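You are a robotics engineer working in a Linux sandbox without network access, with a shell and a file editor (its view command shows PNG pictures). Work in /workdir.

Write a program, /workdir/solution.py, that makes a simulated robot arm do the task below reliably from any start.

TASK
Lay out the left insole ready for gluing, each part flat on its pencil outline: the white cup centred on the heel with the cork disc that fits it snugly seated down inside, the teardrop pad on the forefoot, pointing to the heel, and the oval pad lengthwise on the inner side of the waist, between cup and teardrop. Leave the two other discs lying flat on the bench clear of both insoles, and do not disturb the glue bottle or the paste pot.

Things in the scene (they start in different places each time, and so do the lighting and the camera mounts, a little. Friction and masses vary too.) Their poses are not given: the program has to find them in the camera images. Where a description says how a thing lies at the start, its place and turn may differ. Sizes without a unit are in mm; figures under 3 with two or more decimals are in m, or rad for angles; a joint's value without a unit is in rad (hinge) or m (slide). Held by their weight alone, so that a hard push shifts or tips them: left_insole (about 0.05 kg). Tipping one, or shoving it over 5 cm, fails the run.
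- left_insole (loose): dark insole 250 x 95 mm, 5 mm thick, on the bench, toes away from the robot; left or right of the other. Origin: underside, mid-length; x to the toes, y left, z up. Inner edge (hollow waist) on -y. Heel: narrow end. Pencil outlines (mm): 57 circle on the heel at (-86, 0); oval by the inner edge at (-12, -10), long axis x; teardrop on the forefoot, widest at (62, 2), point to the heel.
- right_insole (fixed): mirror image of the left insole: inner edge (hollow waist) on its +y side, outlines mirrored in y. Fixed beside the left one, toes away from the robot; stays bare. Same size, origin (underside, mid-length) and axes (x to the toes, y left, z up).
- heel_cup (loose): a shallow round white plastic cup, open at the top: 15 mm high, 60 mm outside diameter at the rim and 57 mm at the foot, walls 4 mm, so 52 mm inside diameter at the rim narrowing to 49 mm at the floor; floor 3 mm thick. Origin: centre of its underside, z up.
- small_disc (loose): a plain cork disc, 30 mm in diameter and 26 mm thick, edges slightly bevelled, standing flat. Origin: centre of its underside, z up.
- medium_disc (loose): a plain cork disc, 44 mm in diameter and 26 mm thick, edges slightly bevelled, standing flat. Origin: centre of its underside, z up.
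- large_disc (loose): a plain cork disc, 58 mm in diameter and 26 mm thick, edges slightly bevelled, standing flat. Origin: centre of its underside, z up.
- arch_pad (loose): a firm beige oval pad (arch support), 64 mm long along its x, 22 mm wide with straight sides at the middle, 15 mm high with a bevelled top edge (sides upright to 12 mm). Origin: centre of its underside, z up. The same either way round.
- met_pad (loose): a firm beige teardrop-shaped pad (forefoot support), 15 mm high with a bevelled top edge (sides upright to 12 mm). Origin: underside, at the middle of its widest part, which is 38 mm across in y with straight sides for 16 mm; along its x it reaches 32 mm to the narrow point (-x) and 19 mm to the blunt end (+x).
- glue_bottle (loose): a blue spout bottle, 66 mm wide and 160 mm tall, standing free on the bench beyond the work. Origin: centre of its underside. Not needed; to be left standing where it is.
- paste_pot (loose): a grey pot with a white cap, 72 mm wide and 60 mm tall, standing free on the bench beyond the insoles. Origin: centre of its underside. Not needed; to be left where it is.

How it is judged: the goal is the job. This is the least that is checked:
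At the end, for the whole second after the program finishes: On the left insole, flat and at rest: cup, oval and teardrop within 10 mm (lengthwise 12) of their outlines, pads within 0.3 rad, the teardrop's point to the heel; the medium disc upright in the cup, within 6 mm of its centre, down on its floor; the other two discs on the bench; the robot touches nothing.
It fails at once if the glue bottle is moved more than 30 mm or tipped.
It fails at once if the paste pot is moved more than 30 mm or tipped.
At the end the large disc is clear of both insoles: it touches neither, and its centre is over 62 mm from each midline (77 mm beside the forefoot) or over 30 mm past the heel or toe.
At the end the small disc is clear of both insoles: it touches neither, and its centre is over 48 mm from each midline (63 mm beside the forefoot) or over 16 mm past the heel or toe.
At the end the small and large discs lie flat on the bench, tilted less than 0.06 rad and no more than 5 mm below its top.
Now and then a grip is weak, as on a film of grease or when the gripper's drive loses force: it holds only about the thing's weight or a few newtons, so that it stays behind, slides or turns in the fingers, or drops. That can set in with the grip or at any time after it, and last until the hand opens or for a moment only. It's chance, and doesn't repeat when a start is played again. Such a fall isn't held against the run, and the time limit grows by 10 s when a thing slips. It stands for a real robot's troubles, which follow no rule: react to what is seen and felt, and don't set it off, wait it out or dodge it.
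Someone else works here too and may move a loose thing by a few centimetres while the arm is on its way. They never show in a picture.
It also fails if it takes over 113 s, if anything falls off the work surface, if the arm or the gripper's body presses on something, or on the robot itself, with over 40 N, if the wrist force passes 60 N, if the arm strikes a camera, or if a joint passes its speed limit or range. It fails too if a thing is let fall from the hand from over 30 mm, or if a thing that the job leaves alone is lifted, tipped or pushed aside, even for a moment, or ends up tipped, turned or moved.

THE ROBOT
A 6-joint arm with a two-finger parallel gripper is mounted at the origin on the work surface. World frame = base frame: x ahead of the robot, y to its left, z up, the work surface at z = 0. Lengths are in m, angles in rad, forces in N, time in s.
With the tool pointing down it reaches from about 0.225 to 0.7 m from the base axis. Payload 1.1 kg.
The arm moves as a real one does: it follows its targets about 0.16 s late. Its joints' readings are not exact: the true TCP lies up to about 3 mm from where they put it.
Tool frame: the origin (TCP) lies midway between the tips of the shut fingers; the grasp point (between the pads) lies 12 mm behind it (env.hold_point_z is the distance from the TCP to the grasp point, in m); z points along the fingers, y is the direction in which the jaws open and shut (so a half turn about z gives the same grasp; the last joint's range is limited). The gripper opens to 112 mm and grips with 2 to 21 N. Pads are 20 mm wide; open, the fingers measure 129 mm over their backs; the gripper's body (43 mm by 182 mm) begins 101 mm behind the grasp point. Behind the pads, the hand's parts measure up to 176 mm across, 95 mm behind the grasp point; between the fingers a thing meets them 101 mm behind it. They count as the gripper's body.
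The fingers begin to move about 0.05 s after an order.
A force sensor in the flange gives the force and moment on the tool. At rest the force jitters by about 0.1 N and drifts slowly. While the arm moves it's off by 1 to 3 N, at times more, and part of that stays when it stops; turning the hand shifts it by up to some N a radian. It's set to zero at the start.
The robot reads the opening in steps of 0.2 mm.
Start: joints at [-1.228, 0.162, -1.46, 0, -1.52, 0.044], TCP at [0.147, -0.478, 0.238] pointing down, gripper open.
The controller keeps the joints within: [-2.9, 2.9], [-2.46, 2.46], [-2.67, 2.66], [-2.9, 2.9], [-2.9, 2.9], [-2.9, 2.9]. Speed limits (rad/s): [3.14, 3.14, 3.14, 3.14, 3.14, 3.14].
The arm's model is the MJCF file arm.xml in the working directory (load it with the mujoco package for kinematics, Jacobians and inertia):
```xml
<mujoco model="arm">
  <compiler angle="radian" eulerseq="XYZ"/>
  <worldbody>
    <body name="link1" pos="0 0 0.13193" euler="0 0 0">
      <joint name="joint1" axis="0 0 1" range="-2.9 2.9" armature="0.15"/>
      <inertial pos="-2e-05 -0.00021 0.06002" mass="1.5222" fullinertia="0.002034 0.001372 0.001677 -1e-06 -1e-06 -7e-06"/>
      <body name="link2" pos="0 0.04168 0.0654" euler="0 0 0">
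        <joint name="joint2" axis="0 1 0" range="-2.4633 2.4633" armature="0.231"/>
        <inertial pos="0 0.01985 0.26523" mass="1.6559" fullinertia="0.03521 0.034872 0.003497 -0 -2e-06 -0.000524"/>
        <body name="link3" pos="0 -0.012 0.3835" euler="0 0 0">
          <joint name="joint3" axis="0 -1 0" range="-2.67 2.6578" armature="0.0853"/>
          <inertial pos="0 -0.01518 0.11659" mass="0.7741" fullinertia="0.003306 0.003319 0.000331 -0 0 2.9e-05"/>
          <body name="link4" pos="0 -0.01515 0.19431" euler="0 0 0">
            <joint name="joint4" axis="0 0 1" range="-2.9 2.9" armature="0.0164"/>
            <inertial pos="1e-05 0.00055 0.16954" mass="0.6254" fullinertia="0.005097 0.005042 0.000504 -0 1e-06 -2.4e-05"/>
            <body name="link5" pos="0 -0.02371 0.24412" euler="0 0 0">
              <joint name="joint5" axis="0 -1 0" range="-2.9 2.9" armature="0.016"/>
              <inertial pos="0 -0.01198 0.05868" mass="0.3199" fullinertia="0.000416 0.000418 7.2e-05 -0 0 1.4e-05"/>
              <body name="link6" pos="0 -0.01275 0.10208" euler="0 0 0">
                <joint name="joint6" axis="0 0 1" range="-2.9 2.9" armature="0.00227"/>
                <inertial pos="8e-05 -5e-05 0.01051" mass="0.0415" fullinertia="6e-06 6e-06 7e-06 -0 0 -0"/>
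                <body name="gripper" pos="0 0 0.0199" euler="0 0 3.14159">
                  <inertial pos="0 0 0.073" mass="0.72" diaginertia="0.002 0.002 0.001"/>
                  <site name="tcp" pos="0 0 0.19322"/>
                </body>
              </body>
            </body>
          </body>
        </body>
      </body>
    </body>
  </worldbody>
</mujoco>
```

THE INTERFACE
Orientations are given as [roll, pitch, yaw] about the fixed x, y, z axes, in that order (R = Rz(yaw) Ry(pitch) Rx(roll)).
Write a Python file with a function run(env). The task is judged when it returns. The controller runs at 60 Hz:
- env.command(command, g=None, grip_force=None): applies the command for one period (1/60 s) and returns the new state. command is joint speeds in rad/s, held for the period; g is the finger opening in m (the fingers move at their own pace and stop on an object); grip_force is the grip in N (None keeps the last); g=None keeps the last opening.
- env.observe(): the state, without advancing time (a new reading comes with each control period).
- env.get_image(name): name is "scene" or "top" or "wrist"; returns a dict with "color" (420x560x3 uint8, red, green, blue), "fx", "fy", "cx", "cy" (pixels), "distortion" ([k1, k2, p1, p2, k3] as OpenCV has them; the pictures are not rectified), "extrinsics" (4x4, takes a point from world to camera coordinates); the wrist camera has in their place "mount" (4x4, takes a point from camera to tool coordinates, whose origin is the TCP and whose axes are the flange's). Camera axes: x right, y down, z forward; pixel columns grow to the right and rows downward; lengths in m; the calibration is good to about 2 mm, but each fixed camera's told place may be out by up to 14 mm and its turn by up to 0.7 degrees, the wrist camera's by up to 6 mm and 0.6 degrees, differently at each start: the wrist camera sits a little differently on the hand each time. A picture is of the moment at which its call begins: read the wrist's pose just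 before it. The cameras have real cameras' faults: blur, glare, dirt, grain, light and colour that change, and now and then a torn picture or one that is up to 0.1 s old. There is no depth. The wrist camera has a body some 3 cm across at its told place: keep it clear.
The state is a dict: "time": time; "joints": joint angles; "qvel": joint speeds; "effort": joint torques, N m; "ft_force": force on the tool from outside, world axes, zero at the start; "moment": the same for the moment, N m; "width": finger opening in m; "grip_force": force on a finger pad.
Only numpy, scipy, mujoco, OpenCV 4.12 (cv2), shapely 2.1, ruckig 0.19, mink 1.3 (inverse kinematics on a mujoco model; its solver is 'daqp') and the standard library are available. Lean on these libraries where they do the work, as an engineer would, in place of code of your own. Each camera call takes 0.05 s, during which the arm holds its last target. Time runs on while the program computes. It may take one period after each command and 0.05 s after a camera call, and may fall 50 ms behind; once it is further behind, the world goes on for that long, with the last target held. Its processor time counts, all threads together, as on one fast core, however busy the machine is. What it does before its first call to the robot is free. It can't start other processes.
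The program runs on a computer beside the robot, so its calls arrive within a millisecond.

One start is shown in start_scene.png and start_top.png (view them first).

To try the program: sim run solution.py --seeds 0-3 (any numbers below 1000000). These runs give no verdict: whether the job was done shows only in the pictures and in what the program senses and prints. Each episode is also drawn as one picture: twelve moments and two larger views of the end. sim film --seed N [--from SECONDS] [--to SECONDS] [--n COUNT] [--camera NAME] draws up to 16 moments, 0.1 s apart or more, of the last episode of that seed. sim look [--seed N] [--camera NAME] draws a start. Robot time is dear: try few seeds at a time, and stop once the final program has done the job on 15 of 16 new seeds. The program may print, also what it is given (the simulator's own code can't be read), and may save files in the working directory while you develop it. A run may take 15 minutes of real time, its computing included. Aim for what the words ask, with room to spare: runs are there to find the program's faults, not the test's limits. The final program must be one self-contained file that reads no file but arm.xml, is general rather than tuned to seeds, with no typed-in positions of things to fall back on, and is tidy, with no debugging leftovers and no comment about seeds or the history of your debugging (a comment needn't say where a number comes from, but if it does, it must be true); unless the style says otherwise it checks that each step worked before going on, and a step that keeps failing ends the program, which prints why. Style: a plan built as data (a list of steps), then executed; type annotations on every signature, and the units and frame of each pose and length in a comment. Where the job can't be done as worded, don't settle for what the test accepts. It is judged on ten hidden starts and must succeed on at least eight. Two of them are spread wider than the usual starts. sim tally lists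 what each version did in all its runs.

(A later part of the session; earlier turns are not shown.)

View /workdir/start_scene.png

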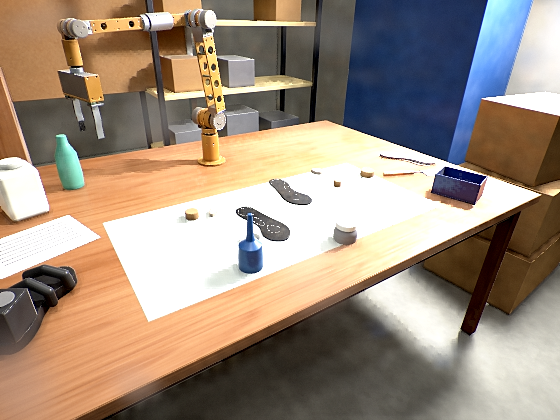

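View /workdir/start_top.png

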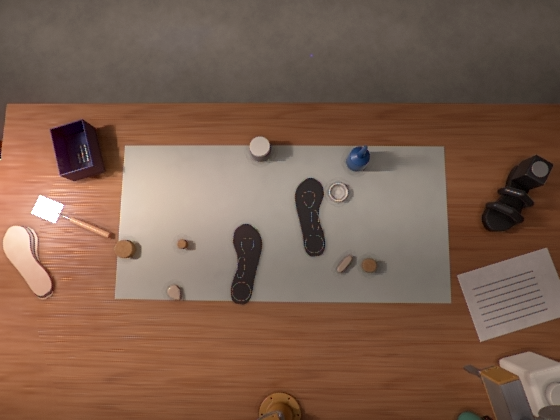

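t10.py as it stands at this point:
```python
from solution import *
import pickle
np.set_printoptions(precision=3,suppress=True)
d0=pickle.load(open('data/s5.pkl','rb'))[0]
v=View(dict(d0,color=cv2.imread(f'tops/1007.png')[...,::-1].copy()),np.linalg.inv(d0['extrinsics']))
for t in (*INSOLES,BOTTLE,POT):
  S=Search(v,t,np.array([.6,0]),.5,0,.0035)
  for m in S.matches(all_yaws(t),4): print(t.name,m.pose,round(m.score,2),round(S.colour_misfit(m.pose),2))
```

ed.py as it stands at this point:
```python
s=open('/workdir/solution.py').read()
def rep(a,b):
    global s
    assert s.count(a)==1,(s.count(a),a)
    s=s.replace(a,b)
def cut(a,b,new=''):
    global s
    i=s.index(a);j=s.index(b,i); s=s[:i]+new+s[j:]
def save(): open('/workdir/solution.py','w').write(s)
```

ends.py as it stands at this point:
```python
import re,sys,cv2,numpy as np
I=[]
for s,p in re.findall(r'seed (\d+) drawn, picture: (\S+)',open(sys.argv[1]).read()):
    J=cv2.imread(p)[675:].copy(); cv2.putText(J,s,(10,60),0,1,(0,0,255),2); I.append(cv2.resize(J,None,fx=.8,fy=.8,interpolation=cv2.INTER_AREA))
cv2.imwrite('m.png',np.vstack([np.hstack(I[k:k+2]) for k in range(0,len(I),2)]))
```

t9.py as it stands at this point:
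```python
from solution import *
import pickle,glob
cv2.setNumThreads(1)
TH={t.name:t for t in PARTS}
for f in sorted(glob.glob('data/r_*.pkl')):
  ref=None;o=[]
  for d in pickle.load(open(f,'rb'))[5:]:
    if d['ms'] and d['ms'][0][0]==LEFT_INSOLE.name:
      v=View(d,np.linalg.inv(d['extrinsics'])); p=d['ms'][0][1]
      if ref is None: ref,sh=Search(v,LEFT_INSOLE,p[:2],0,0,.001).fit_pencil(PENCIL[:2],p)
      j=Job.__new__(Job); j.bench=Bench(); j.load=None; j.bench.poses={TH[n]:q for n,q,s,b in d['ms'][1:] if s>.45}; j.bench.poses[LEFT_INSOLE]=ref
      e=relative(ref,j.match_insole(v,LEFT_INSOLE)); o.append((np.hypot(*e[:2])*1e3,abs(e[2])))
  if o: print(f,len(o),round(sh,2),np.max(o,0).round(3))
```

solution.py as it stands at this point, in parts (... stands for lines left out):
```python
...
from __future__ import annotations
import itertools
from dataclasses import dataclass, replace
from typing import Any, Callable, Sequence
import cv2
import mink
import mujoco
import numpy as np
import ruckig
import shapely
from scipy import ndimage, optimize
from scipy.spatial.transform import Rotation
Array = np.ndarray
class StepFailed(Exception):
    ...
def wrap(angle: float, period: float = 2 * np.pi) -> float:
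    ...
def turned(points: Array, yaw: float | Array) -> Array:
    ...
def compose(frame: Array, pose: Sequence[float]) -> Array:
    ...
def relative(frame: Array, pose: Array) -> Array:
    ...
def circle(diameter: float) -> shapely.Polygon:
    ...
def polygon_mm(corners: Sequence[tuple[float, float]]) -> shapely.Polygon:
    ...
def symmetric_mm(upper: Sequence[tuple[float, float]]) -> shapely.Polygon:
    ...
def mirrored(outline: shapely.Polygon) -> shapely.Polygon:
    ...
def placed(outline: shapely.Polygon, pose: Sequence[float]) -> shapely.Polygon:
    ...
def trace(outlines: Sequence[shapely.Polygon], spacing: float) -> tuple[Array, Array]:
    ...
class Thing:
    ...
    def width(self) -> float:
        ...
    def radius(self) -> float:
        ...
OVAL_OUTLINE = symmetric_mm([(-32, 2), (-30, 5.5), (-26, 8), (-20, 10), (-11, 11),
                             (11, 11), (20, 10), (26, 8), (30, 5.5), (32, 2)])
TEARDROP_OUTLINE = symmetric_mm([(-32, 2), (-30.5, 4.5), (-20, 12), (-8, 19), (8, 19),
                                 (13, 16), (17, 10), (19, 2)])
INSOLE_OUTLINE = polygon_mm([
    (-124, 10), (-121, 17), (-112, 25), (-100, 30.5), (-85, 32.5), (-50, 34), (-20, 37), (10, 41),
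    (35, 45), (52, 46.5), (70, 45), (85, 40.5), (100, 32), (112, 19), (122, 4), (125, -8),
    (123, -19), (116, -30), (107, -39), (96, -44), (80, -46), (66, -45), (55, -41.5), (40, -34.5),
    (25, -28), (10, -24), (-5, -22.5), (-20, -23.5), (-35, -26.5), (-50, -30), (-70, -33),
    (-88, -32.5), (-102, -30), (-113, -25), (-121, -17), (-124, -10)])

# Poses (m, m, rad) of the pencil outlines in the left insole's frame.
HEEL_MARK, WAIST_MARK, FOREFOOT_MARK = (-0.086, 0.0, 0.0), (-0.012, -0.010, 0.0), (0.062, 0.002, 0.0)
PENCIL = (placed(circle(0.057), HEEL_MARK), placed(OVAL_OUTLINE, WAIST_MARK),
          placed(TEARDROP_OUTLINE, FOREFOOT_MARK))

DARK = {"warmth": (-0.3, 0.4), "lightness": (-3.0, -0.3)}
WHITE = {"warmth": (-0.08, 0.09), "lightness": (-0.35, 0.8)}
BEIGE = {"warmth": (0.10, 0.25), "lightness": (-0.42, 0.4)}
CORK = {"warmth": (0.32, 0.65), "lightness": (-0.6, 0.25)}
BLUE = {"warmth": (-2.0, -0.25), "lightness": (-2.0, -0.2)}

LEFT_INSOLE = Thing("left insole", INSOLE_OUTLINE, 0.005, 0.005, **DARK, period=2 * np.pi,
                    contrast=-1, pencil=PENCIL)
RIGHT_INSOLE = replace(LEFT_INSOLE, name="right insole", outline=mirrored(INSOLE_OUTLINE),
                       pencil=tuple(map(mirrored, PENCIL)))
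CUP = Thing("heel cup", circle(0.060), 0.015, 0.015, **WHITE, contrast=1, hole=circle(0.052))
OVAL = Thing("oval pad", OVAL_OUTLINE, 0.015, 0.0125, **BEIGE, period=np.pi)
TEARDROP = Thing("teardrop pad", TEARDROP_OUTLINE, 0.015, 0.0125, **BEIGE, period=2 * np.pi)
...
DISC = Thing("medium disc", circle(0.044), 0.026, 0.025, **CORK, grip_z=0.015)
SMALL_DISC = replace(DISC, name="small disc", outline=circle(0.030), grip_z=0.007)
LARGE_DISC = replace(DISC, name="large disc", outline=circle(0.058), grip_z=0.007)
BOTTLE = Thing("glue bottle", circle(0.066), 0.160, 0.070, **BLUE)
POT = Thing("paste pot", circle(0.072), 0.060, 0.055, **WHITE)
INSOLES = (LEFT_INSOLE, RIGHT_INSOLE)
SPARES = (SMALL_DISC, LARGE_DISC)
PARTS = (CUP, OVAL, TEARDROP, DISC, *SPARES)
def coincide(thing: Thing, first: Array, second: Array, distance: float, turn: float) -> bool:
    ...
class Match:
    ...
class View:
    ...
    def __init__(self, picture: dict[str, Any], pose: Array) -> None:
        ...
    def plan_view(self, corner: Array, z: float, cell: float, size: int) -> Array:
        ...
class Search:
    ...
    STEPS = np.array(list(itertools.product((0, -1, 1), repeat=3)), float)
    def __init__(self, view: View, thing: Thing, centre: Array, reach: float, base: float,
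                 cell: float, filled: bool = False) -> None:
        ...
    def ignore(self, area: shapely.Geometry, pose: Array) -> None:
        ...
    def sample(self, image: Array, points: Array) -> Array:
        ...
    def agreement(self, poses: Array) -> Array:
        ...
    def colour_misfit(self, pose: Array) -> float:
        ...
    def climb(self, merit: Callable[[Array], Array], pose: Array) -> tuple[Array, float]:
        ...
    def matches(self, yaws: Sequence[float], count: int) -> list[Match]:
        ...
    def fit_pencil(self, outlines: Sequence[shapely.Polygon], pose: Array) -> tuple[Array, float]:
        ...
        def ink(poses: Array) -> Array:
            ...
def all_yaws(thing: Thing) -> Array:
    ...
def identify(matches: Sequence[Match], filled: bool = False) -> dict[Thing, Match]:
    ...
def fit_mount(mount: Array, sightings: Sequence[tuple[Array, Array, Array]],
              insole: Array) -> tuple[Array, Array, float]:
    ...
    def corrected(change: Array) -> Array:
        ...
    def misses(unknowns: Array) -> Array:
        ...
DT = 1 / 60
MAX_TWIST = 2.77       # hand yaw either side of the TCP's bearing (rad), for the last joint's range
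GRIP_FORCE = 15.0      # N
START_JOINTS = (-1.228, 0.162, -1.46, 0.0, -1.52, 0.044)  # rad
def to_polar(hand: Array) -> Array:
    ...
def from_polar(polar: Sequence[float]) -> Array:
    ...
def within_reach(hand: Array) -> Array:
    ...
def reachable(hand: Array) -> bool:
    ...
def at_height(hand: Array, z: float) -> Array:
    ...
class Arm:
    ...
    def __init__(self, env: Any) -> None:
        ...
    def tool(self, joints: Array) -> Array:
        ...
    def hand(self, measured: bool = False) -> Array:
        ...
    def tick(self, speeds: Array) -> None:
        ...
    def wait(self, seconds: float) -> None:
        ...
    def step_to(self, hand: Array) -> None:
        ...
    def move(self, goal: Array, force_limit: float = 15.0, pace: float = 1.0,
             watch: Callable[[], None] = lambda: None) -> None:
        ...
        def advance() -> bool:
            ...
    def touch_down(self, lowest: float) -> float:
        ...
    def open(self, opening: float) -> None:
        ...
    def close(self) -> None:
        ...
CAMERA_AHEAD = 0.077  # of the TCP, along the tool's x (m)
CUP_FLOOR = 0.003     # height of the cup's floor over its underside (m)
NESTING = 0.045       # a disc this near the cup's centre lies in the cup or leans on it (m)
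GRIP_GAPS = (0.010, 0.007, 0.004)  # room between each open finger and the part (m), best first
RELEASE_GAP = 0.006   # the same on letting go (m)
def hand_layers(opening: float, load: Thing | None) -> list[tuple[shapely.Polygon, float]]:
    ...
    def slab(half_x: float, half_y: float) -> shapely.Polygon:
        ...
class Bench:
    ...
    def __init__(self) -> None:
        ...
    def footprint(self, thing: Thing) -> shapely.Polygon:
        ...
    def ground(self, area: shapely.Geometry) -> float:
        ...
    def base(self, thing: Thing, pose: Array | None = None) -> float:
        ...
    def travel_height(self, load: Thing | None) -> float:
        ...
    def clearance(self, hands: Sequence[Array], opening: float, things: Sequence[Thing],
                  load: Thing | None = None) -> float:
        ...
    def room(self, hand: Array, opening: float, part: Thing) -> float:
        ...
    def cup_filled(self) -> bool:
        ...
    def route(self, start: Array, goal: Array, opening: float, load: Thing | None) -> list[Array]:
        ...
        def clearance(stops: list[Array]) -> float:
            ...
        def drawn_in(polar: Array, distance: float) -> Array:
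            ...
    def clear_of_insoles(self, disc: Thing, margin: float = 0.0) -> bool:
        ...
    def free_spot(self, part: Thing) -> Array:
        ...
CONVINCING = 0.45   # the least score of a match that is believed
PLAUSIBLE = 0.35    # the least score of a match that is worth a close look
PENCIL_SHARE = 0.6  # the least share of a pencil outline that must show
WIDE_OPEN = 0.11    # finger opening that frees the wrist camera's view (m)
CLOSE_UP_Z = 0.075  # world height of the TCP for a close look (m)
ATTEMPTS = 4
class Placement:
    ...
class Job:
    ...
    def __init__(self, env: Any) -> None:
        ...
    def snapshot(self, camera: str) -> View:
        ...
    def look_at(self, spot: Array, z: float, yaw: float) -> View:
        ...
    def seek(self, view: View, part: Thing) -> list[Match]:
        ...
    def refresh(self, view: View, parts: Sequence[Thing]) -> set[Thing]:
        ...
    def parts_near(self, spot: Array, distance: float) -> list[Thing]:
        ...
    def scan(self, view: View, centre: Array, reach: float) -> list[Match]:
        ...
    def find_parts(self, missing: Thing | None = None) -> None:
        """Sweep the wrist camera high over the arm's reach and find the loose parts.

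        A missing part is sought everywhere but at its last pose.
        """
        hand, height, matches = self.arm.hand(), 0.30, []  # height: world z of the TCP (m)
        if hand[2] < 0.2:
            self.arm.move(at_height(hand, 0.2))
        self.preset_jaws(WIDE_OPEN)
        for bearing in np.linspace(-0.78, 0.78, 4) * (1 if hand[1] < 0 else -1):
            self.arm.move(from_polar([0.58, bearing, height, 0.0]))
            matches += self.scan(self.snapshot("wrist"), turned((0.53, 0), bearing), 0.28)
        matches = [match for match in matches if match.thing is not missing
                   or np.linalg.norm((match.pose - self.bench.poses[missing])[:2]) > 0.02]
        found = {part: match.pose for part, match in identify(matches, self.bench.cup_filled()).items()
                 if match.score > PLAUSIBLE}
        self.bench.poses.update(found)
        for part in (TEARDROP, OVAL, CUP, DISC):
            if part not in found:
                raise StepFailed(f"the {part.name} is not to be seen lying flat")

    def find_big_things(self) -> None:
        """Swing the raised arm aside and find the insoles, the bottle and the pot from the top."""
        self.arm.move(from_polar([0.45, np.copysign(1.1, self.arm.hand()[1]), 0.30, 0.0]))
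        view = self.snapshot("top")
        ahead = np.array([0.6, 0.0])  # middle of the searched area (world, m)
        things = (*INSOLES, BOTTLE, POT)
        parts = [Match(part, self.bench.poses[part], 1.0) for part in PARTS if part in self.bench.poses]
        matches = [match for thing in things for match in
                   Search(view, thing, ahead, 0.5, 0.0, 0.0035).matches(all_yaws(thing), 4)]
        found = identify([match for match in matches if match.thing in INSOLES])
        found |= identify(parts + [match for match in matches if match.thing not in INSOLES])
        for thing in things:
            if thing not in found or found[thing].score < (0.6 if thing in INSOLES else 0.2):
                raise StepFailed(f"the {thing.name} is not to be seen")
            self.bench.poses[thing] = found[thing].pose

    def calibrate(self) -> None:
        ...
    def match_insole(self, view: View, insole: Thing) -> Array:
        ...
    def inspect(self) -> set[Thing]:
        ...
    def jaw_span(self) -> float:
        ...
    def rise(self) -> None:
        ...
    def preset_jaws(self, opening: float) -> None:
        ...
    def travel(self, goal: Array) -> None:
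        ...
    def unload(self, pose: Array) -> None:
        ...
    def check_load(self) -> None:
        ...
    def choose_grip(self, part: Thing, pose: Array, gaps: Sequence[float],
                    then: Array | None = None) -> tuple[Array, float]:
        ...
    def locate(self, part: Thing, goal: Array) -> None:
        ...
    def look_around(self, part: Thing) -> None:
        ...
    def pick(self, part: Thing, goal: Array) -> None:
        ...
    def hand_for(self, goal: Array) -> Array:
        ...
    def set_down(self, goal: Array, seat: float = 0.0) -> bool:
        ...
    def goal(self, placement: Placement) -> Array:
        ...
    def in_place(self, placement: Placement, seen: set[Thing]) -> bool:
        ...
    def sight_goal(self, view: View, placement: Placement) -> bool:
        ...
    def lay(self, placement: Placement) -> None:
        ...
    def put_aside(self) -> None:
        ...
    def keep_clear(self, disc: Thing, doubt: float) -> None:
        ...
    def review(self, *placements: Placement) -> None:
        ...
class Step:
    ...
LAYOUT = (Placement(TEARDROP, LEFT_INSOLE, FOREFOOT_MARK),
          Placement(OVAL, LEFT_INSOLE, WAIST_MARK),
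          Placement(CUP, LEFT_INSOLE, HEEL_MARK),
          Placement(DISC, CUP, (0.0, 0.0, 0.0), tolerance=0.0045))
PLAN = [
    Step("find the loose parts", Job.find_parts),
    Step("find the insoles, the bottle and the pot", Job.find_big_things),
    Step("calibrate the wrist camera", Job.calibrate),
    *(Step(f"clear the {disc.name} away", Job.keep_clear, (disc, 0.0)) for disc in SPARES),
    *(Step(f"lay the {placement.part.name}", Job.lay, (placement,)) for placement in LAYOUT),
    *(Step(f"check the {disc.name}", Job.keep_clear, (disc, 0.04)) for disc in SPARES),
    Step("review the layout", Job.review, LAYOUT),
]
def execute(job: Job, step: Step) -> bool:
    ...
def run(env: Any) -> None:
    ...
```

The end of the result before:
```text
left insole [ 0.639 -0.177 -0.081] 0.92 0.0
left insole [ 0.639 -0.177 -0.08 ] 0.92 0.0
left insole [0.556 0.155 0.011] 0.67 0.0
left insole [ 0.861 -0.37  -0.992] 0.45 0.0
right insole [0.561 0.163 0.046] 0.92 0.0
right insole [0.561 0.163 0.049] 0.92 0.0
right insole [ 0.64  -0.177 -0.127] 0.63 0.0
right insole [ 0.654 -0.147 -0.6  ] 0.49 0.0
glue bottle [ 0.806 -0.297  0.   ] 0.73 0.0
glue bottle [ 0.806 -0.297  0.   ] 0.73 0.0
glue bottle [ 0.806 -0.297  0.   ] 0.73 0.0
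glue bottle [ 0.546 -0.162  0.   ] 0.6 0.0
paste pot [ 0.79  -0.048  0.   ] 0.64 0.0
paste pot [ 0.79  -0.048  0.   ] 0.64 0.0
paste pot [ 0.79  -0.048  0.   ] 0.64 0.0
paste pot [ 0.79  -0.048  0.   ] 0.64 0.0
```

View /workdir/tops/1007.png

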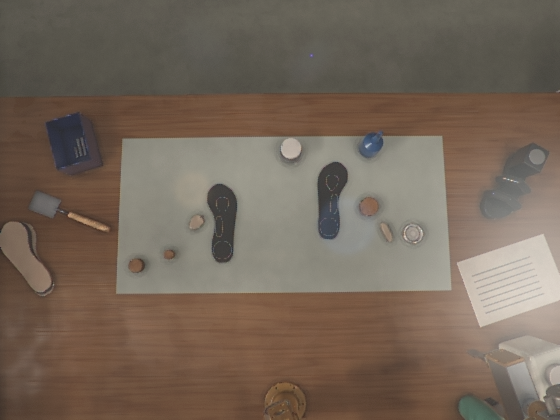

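```bash
cd /workdir; (cat dev.py; echo "del PLAN[2:]") > injD.py; sim run injD.py --seeds 1007 | tee a.txt | cut -c1-200; f=$(grep -o 'data/r_.*pkl' a.txt); cat > t10.py <<'E'
from solution import *
import pickle,sys
np.set_printoptions(precision=3,suppress=True)
d=pickle.load(open(sys.argv[1],'rb'))[4]; cv2.imwrite('m.png',d['color'][...,::-1])
v=View(d,np.linalg.inv(d['extrinsics']))
for t in (*INSOLES,BOTTLE,POT):
  S=Search(v,t,np.array([.6,0]),.5,0,.0035)
  for m in S.matches(all_yaws(t),4): print(t.name,m.pose,round(m.score,2),round(S.colour_misfit(m.pose),2))
E
python t10.py $f
```

View /workdir/m.png

```text
seed 1007: ran (14.81 s, 4.36 s of it while the program computed)
  peaks (forces smoothed over 0.04 s; joint_speed as a share of its limit): {'wrist_N': 1.74, 'joint_speed': 0.3}
  printed:
    Could not find the insoles, the bottle and the pot at 9 s: the left insole is not to be seen.
    Could not find the insoles, the bottle and the pot at 11 s: the left insole is not to be seen.
    Could not find the insoles, the bottle and the pot at 12 s: the left insole is not to be seen.
    Could not find the insoles, the bottle and the pot at 13 s: the left insole is not to be seen.
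    Giving up: 4 attempts to find the insoles, the bottle and the pot failed, for the reasons above.
    LOG data/r_19691128.pkl
seed 1007 drawn, picture: /workdir/pics/film_51_1007.png
1 run
left insole [ 0.612 -0.159 -0.095] 0.55 0.26
left insole [ 0.833 -0.358 -1.003] 0.45 0.0
left insole [ 0.837 -0.377 -1.116] 0.41 0.0
left insole [ 0.863 -0.321 -0.375] 0.33 0.0
right insole [0.539 0.186 0.028] 0.49 0.3
right insole [ 0.829 -0.36  -1.069] 0.39 0.0
right insole [ 0.836 -0.214  1.161] 0.32 0.03
right insole [ 0.896 -0.168  1.041] 0.13 0.0
glue bottle [ 0.778 -0.281  0.   ] 0.7 0.0
glue bottle [ 0.778 -0.281  0.   ] 0.7 0.0
glue bottle [ 0.778 -0.281  0.   ] 0.7 0.0
glue bottle [ 0.778 -0.281  0.   ] 0.7 0.0
paste pot [ 0.766 -0.032  0.   ] 0.56 0.0
paste pot [ 0.766 -0.032  0.   ] 0.56 0.0
paste pot [ 0.521 -0.144  0.   ] 0.44 0.0
paste pot [ 0.584 -0.268  0.   ] 0.37 0.22
```

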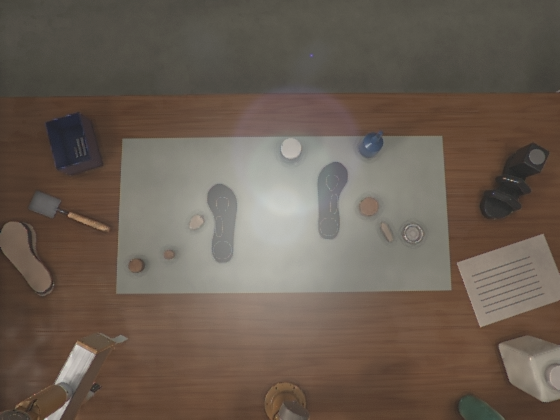

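```bash
cd /workdir; python - <<'E'
from ed import *
rep('"lightness": (-3.0, -0.3)}','"lightness": (-3.0, 0.6)}  # glare can make it look light')
rep('"lightness": (-2.0, -0.2)','"lightness": (-2.0, 0.3)')
rep('''        found |= identify(parts + [match for match in matches if match.thing not in INSOLES])
''','''        soles = shapely.union_all([placed(insole.outline, match.pose) for insole, match in found.items()])
        found |= identify(parts + [match for match in matches if match.thing not in INSOLES
                                   and not shapely.contains_xy(soles, *match.pose[:2])])
''')
rep("(0.6 if thing in INSOLES","(0.55 if thing in INSOLES")
save()
E
cat > t11.py <<'E'
from solution import *
import pickle,glob,types
cv2.setNumThreads(1); rng=np.random.default_rng(0); Y,X=np.indices((420,560))
def glare(I,c,a,s): return np.clip(255*((I/255.)**2.2+(a*np.exp(-((X-c[0])**2+(Y-c[1])**2)/2/s**2))[...,None])**(1/2.2),0,255).astype('u1')
def job(views):
    j=Job.__new__(Job); j.bench=Bench(); j.load=None; it=iter(views)
    j.arm=types.SimpleNamespace(move=lambda *a:0,hand=lambda:np.array([.1,-.4,.3,0])); j.snapshot=lambda c:next(it)
    try: j.find_parts(); j.find_big_things()
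    except StepFailed as e: print('  ',e)
    return j.bench.poses
seen=set();n=0
for f in sorted(glob.glob('data/r_*.pkl')):
    L=pickle.load(open(f,'rb'))[:5]
    if len(L)<5 or 'mount' in L[4] or L[4]['extrinsics'][0,3].round(5) in seen: continue
    seen.add(L[4]['extrinsics'][0,3].round(5))
    ref=job([View(d,np.linalg.inv(d['extrinsics'])) for d in L]); n+=1
    for k in range(2):
        P=job([View(dict(d,color=glare(d['color'],(rng.uniform(200,400),rng.uniform(130,250)),.3,60)),np.linalg.inv(d['extrinsics'])) for d in L])
        bad=[(t.name,ref[t].round(2),P[t].round(2) if t in P else None) for t in ref if t not in P or np.linalg.norm((P[t]-ref[t])[:2])>.02]
        if bad or len(ref)<10: print(f,len(ref),bad)
print(n)
E
OMP_NUM_THREADS=1 python t11.py
```

```text
   the medium disc is not to be seen lying flat
data/r_18130909.pkl 10 [('medium disc', array([ 0.48, -0.32,  0.  ]), None), ('teardrop pad', array([ 0.49, -0.19,  0.62]), array([ 0.48, -0.32,  2.11])), ('left insole', array([ 0.48,  0.02, -0.14]), None), ('right insole', array([ 0.7 , -0.11,  0.01]), None), ('glue bottle', array([ 0.74, -0.24,  0.  ]), None), ('paste pot', array([ 0.91, -0.13,  0.  ]), None)]
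   the glue bottle is not to be seen
data/r_18205744.pkl 10 [('glue bottle', array([ 0.8 , -0.24,  0.  ]), None), ('paste pot', array([0.8 , 0.03, 0.  ]), None)]
   the medium disc is not to be seen lying flat
data/r_18542216.pkl 10 [('medium disc', array([ 0.68, -0.22,  0.  ]), None), ('teardrop pad', array([0.49, 0.16, 5.18]), array([ 0.68, -0.23,  5.25])), ('oval pad', array([ 0.37, -0.27,  2.39]), array([ 0.39, -0.11,  1.03])), ('left insole', array([ 0.64,  0.08, -0.15]), None), ('right insole', array([ 0.46, -0.07,  0.54]), None), ('glue bottle', array([ 0.77, -0.24,  0.  ]), None), ('paste pot', array([0.85, 0.1 , 0.  ]), None)]
data/r_19207591.pkl 10 [('heel cup', array([0.39, 0.35, 0.  ]), array([0.38, 0.37, 0.  ]))]
21
```

```bash
cd /workdir; python - <<'E'
from ed import *
rep('''        for bearing in np.linspace(-0.78, 0.78, 4) * (1 if hand[1] < 0 else -1):
            self.arm.move(from_polar([0.58, bearing, height, 0.0]))''','''        distance = 0.58 - 0.03 * self.retries  # of the TCP from the base axis (m)
        for bearing in np.linspace(-0.78, 0.78, 4 + self.retries % 2) * (1 if hand[1] < 0 else -1):
            self.arm.move(from_polar([distance, bearing, height, 0.0]))''')
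save()
E
sim run solution.py --seeds 1007 | tee a.txt; grep -q 'laid out' a.txt && sim run solution.py --seeds 2000-2007 > f2.txt; grep -v drawn f2.txt | sed 's/peaks (.*limit)//'; python ends.py f2.txt
```

View /workdir/m.png

```text
seed 1007: ran (66.08 s, 4.09 s of it while the program computed)
  peaks (forces smoothed over 0.04 s; joint_speed as a share of its limit): {'wrist_N': 4.48, 'joint_speed': 0.74}; upsets: ['heel_cup was moved 19 mm at 21.3 s']
  printed:
    Could not lay the heel cup at 42 s: the heel cup slipped out of the hand.
    The left insole is laid out.
seed 1007 drawn, picture: /workdir/pics/film_52_1007.png
1 run
seed 2000: ran (61.1 s, 4.23 s of it while the program computed)
  : {'wrist_N': 3.41, 'joint_speed': 0.76}; upsets: ['heel_cup was moved 18 mm at 12.0 s']
  printed:
    The left insole is laid out.
seed 2001: ran (68.6 s, 4.3 s of it while the program computed)
  : {'wrist_N': 4.09, 'joint_speed': 0.75}
  printed:
    Could not lay the heel cup at 43 s: the heel cup slipped out of the hand.
    The left insole is laid out.
seed 2002: ran (65.43 s, 4.38 s of it while the program computed)
  : {'wrist_N': 4.56, 'joint_speed': 0.74}
  printed:
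    Could not lay the medium disc at 52 s: the medium disc slipped out of the hand.
    The left insole is laid out.
seed 2003: ran (62.18 s, 4.35 s of it while the program computed)
  : {'wrist_N': 4.11, 'joint_speed': 0.73}
  printed:
    The left insole is laid out.
seed 2004: ran (62.28 s, 4.11 s of it while the program computed)
  : {'wrist_N': 5.1, 'joint_speed': 0.73}; upsets: ['heel_cup was moved 35 mm at 11.3 s']
  printed:
    The left insole is laid out.
seed 2005: ran (63.44 s, 4.31 s of it while the program computed)
  : {'wrist_N': 4.63, 'joint_speed': 0.74}; upsets: ['heel_cup was moved 27 mm at 39.8 s']
  printed:
    The left insole is laid out.
seed 2006: ran (61.95 s, 4.17 s of it while the program computed)
  : {'wrist_N': 3.45, 'joint_speed': 0.74}; upsets: ['heel_cup was moved 24 mm at 11.5 s']
  printed:
    The left insole is laid out.
seed 2007: ran (62.77 s, 4.33 s of it while the program computed)
  : {'wrist_N': 5.2, 'joint_speed': 0.74}; upsets: ['heel_cup was moved 34 mm at 11.4 s']
  printed:
    The left insole is laid out.
8 run
```

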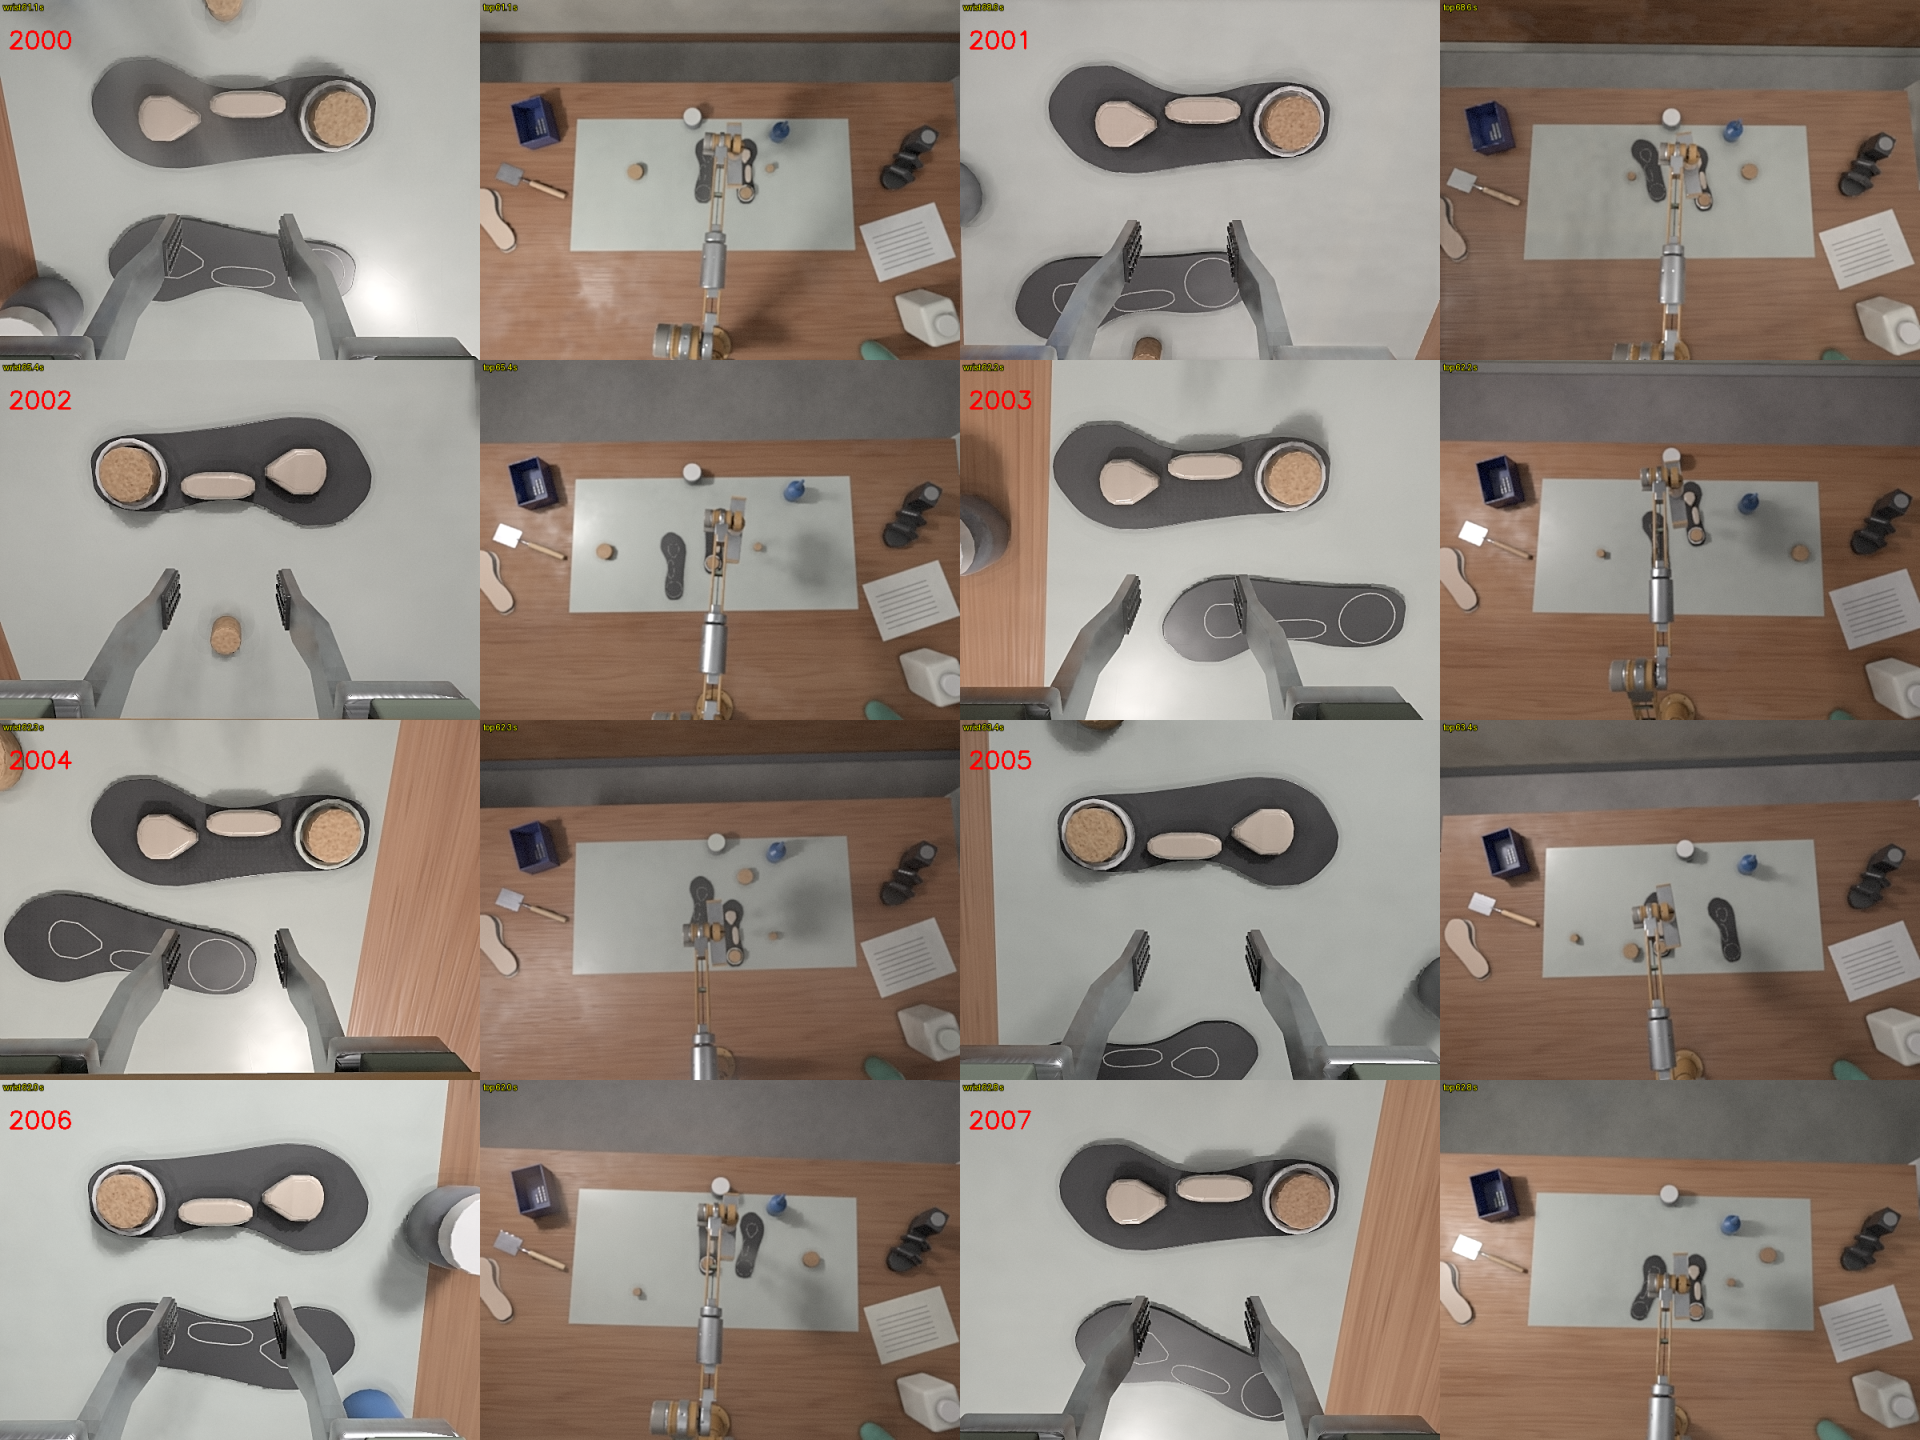

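```bash
cd /workdir; sim run solution.py --seeds 2008-2015 > f3.txt; grep -v drawn f3.txt | sed 's/peaks (.*limit)//'; python ends.py f3.txt; sim tally | tail -8; python - <<'E'
import ast
t=ast.parse(open('/workdir/solution.py').read())
print([f.name for f in ast.walk(t) if isinstance(f,ast.FunctionDef) and (f.returns is None or any(a.annotation is None and a.arg!='self' for a in f.args.args))])
E
grep -n -i 'seed\|debug\|pickle\|print' solution.py
```

View /workdir/m.png

```text
seed 2008: ran (62.57 s, 4.2 s of it while the program computed)
  : {'wrist_N': 5.0, 'joint_speed': 0.75}
  printed:
    The left insole is laid out.
seed 2009: ran (64.11 s, 4.24 s of it while the program computed)
  : {'wrist_N': 3.65, 'joint_speed': 0.73}; upsets: ['heel_cup was moved 31 mm at 11.3 s']
  printed:
    The left insole is laid out.
seed 2010: ran (63.67 s, 4.27 s of it while the program computed)
  : {'wrist_N': 4.1, 'joint_speed': 0.75}
  printed:
    The left insole is laid out.
seed 2011: ran (61.52 s, 4.25 s of it while the program computed)
  : {'wrist_N': 4.91, 'joint_speed': 0.73}; upsets: ['heel_cup was moved 30 mm at 22.3 s']
  printed:
    The left insole is laid out.
seed 2012: ran (65.29 s, 4.26 s of it while the program computed)
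  : {'wrist_N': 3.01, 'joint_speed': 0.73}
  printed:
    Could not lay the medium disc at 52 s: the medium disc slipped out of the hand.
    The left insole is laid out.
seed 2013: ran (62.15 s, 4.23 s of it while the program computed)
  : {'wrist_N': 4.36, 'joint_speed': 0.73}; upsets: ['heel_cup was moved 24 mm at 11.8 s']
  printed:
    The left insole is laid out.
seed 2014: ran (61.52 s, 4.27 s of it while the program computed)
  : {'wrist_N': 4.15, 'joint_speed': 0.75}; upsets: ['heel_cup was moved 28 mm at 37.9 s']
  printed:
    The left insole is laid out.
seed 2015: ran (61.17 s, 4.05 s of it while the program computed)
  : {'wrist_N': 4.32, 'joint_speed': 0.75}; upsets: ['heel_cup was moved 31 mm at 32.1 s']
  printed:
    The left insole is laid out.
8 run
version 12, dev.py: 6 runs, on seeds 19,26,28,36,38,43; peak wrist force 5 N, highest fall 1 mm, largest shift of a thing to be left alone 0 mm
version 13, injC.py: 1 runs, on seeds 19; peak wrist force 2 N, highest fall 0 mm, largest shift of a thing to be left alone 0 mm
version 14, dev.py: 3 runs, on seeds 5,28,35; peak wrist force 2 N, highest fall 0 mm, largest shift of a thing to be left alone 0 mm
version 15, injC.py: 1 runs, on seeds 19; peak wrist force 4 N, highest fall 0 mm, largest shift of a thing to be left alone 0 mm
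version 16, dev.py: 3 runs, on seeds 5,28,35; peak wrist force 4 N, highest fall 0 mm, largest shift of a thing to be left alone 0 mm
version 17, solution.py: 8 runs, on seeds 1000-1007; peak wrist force 6 N, highest fall 0 mm, largest shift of a thing to be left alone 0 mm
version 18, injD.py: 1 runs, on seeds 1007; peak wrist force 2 N, highest fall 0 mm, largest shift of a thing to be left alone 0 mm
version 19, solution.py as it stands: 17 runs, on seeds 1007,2000-2015; peak wrist force 5 N, highest fall 0 mm, largest shift of a thing to be left alone 0 mm
[]
565:    def footprint(self, thing: Thing) -> shapely.Polygon:
572:                    if insole in self.poses and self.footprint(insole).intersects(area)], default=0.0)
595:                solids += [(self.footprint(thing), 0.100),
598:                solids.append((self.footprint(thing), self.base(thing) + thing.height))
653:        others = shapely.union_all([self.footprint(thing).buffer(0.06 if thing in (BOTTLE, POT) else 0)
818:        parts = [self.bench.footprint(part) for part in self.parts_near(last, 0.17)]
839:        covered = shapely.union_all([self.bench.footprint(part) for part in near])
1067:            print(f"The {disc.name} was not seen, so its place is unchecked.")
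1123:            print(f"Could not {step.title} at {job.arm.state['time']:.0f} s: {failure}.")
1133:            print(f"Giving up: {ATTEMPTS} attempts to {step.title} failed, for the reasons above.")
1136:    print("The left insole is laid out.")
```

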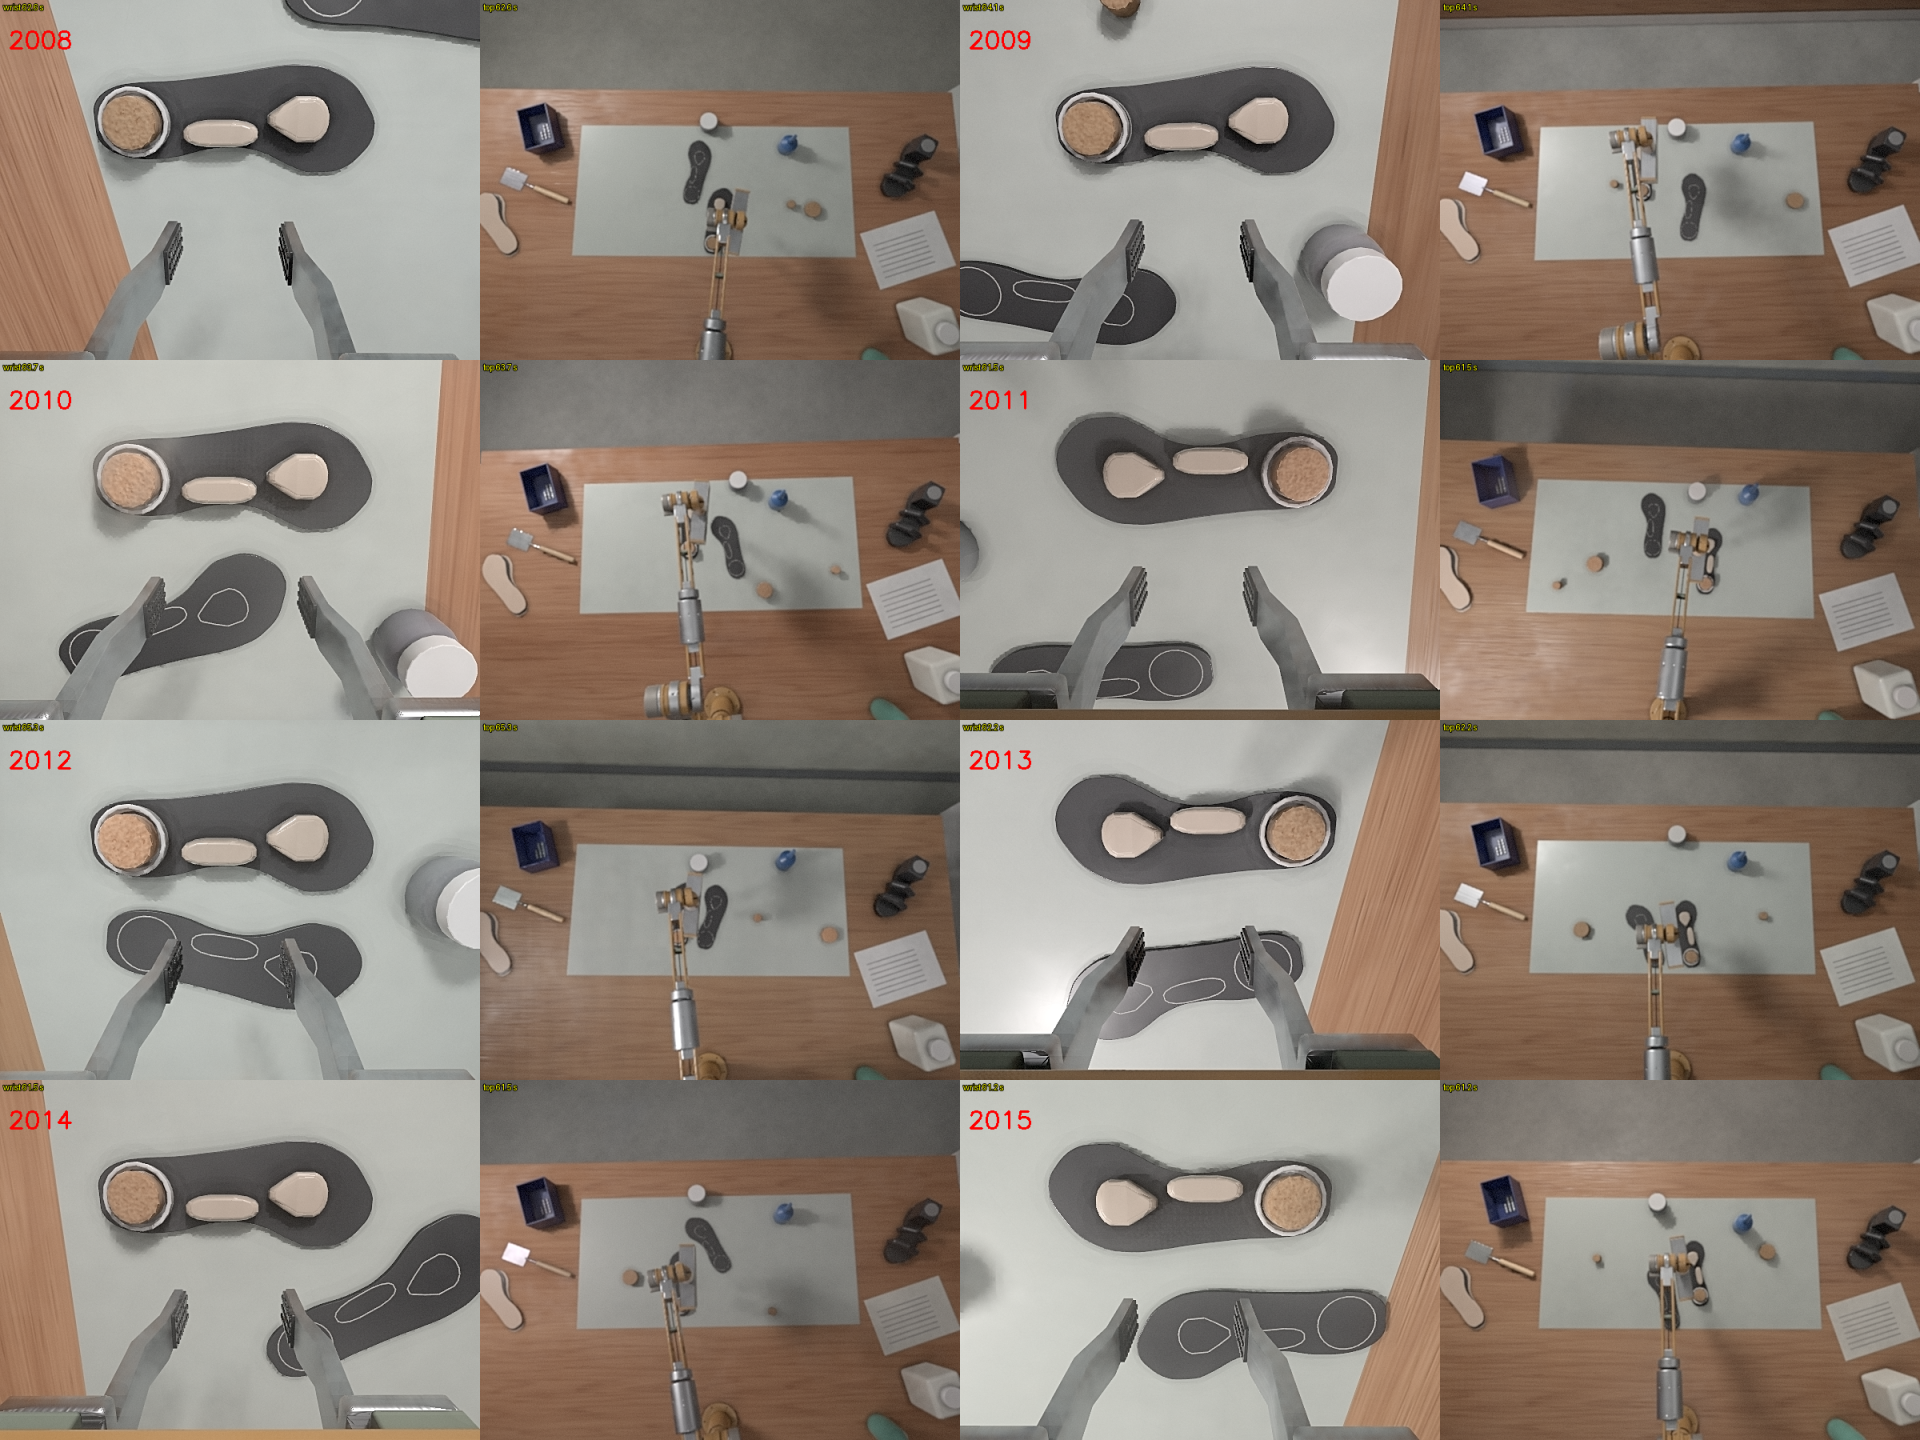

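```bash
cd /workdir; sim tally | head -12; mkdir -p scratch; mv t[0-9]*.py p[12].py inj*.py dev.py dbg_tail.py dv.py ed.py ends.py show.py probe.py collect.py arm_part.py *.txt m*.png data tops scratch/; ls
```

```text
versions 1-7: 16 runs
version 8, dev.py: 4 runs, on seeds 0-3; peak wrist force 5 N, highest fall 0 mm, largest shift of a thing to be left alone 0 mm
version 9, dev.py: 6 runs, on seeds 10-11,16,21,34,39; peak wrist force 6 N, highest fall 0 mm, largest shift of a thing to be left alone 0 mm
version 10, injA.py: 1 runs, on seeds 12; peak wrist force 8 N, highest fall 12 mm, largest shift of a thing to be left alone 0 mm
version 11, injB.py: 1 runs, on seeds 28; peak wrist force 4 N, highest fall 0 mm, largest shift of a thing to be left alone 0 mm
version 12, dev.py: 6 runs, on seeds 19,26,28,36,38,43; peak wrist force 5 N, highest fall 1 mm, largest shift of a thing to be left alone 0 mm
version 13, injC.py: 1 runs, on seeds 19; peak wrist force 2 N, highest fall 0 mm, largest shift of a thing to be left alone 0 mm
version 14, dev.py: 3 runs, on seeds 5,28,35; peak wrist force 2 N, highest fall 0 mm, largest shift of a thing to be left alone 0 mm
version 15, injC.py: 1 runs, on seeds 19; peak wrist force 4 N, highest fall 0 mm, largest shift of a thing to be left alone 0 mm
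version 16, dev.py: 3 runs, on seeds 5,28,35; peak wrist force 4 N, highest fall 0 mm, largest shift of a thing to be left alone 0 mm
version 17, solution.py: 8 runs, on seeds 1000-1007; peak wrist force 6 N, highest fall 0 mm, largest shift of a thing to be left alone 0 mm
version 18, injD.py: 1 runs, on seeds 1007; peak wrist force 2 N, highest fall 0 mm, largest shift of a thing to be left alone 0 mm
arm.xml
pics
scratch
solution.py
start_scene.png
start_top.png
```

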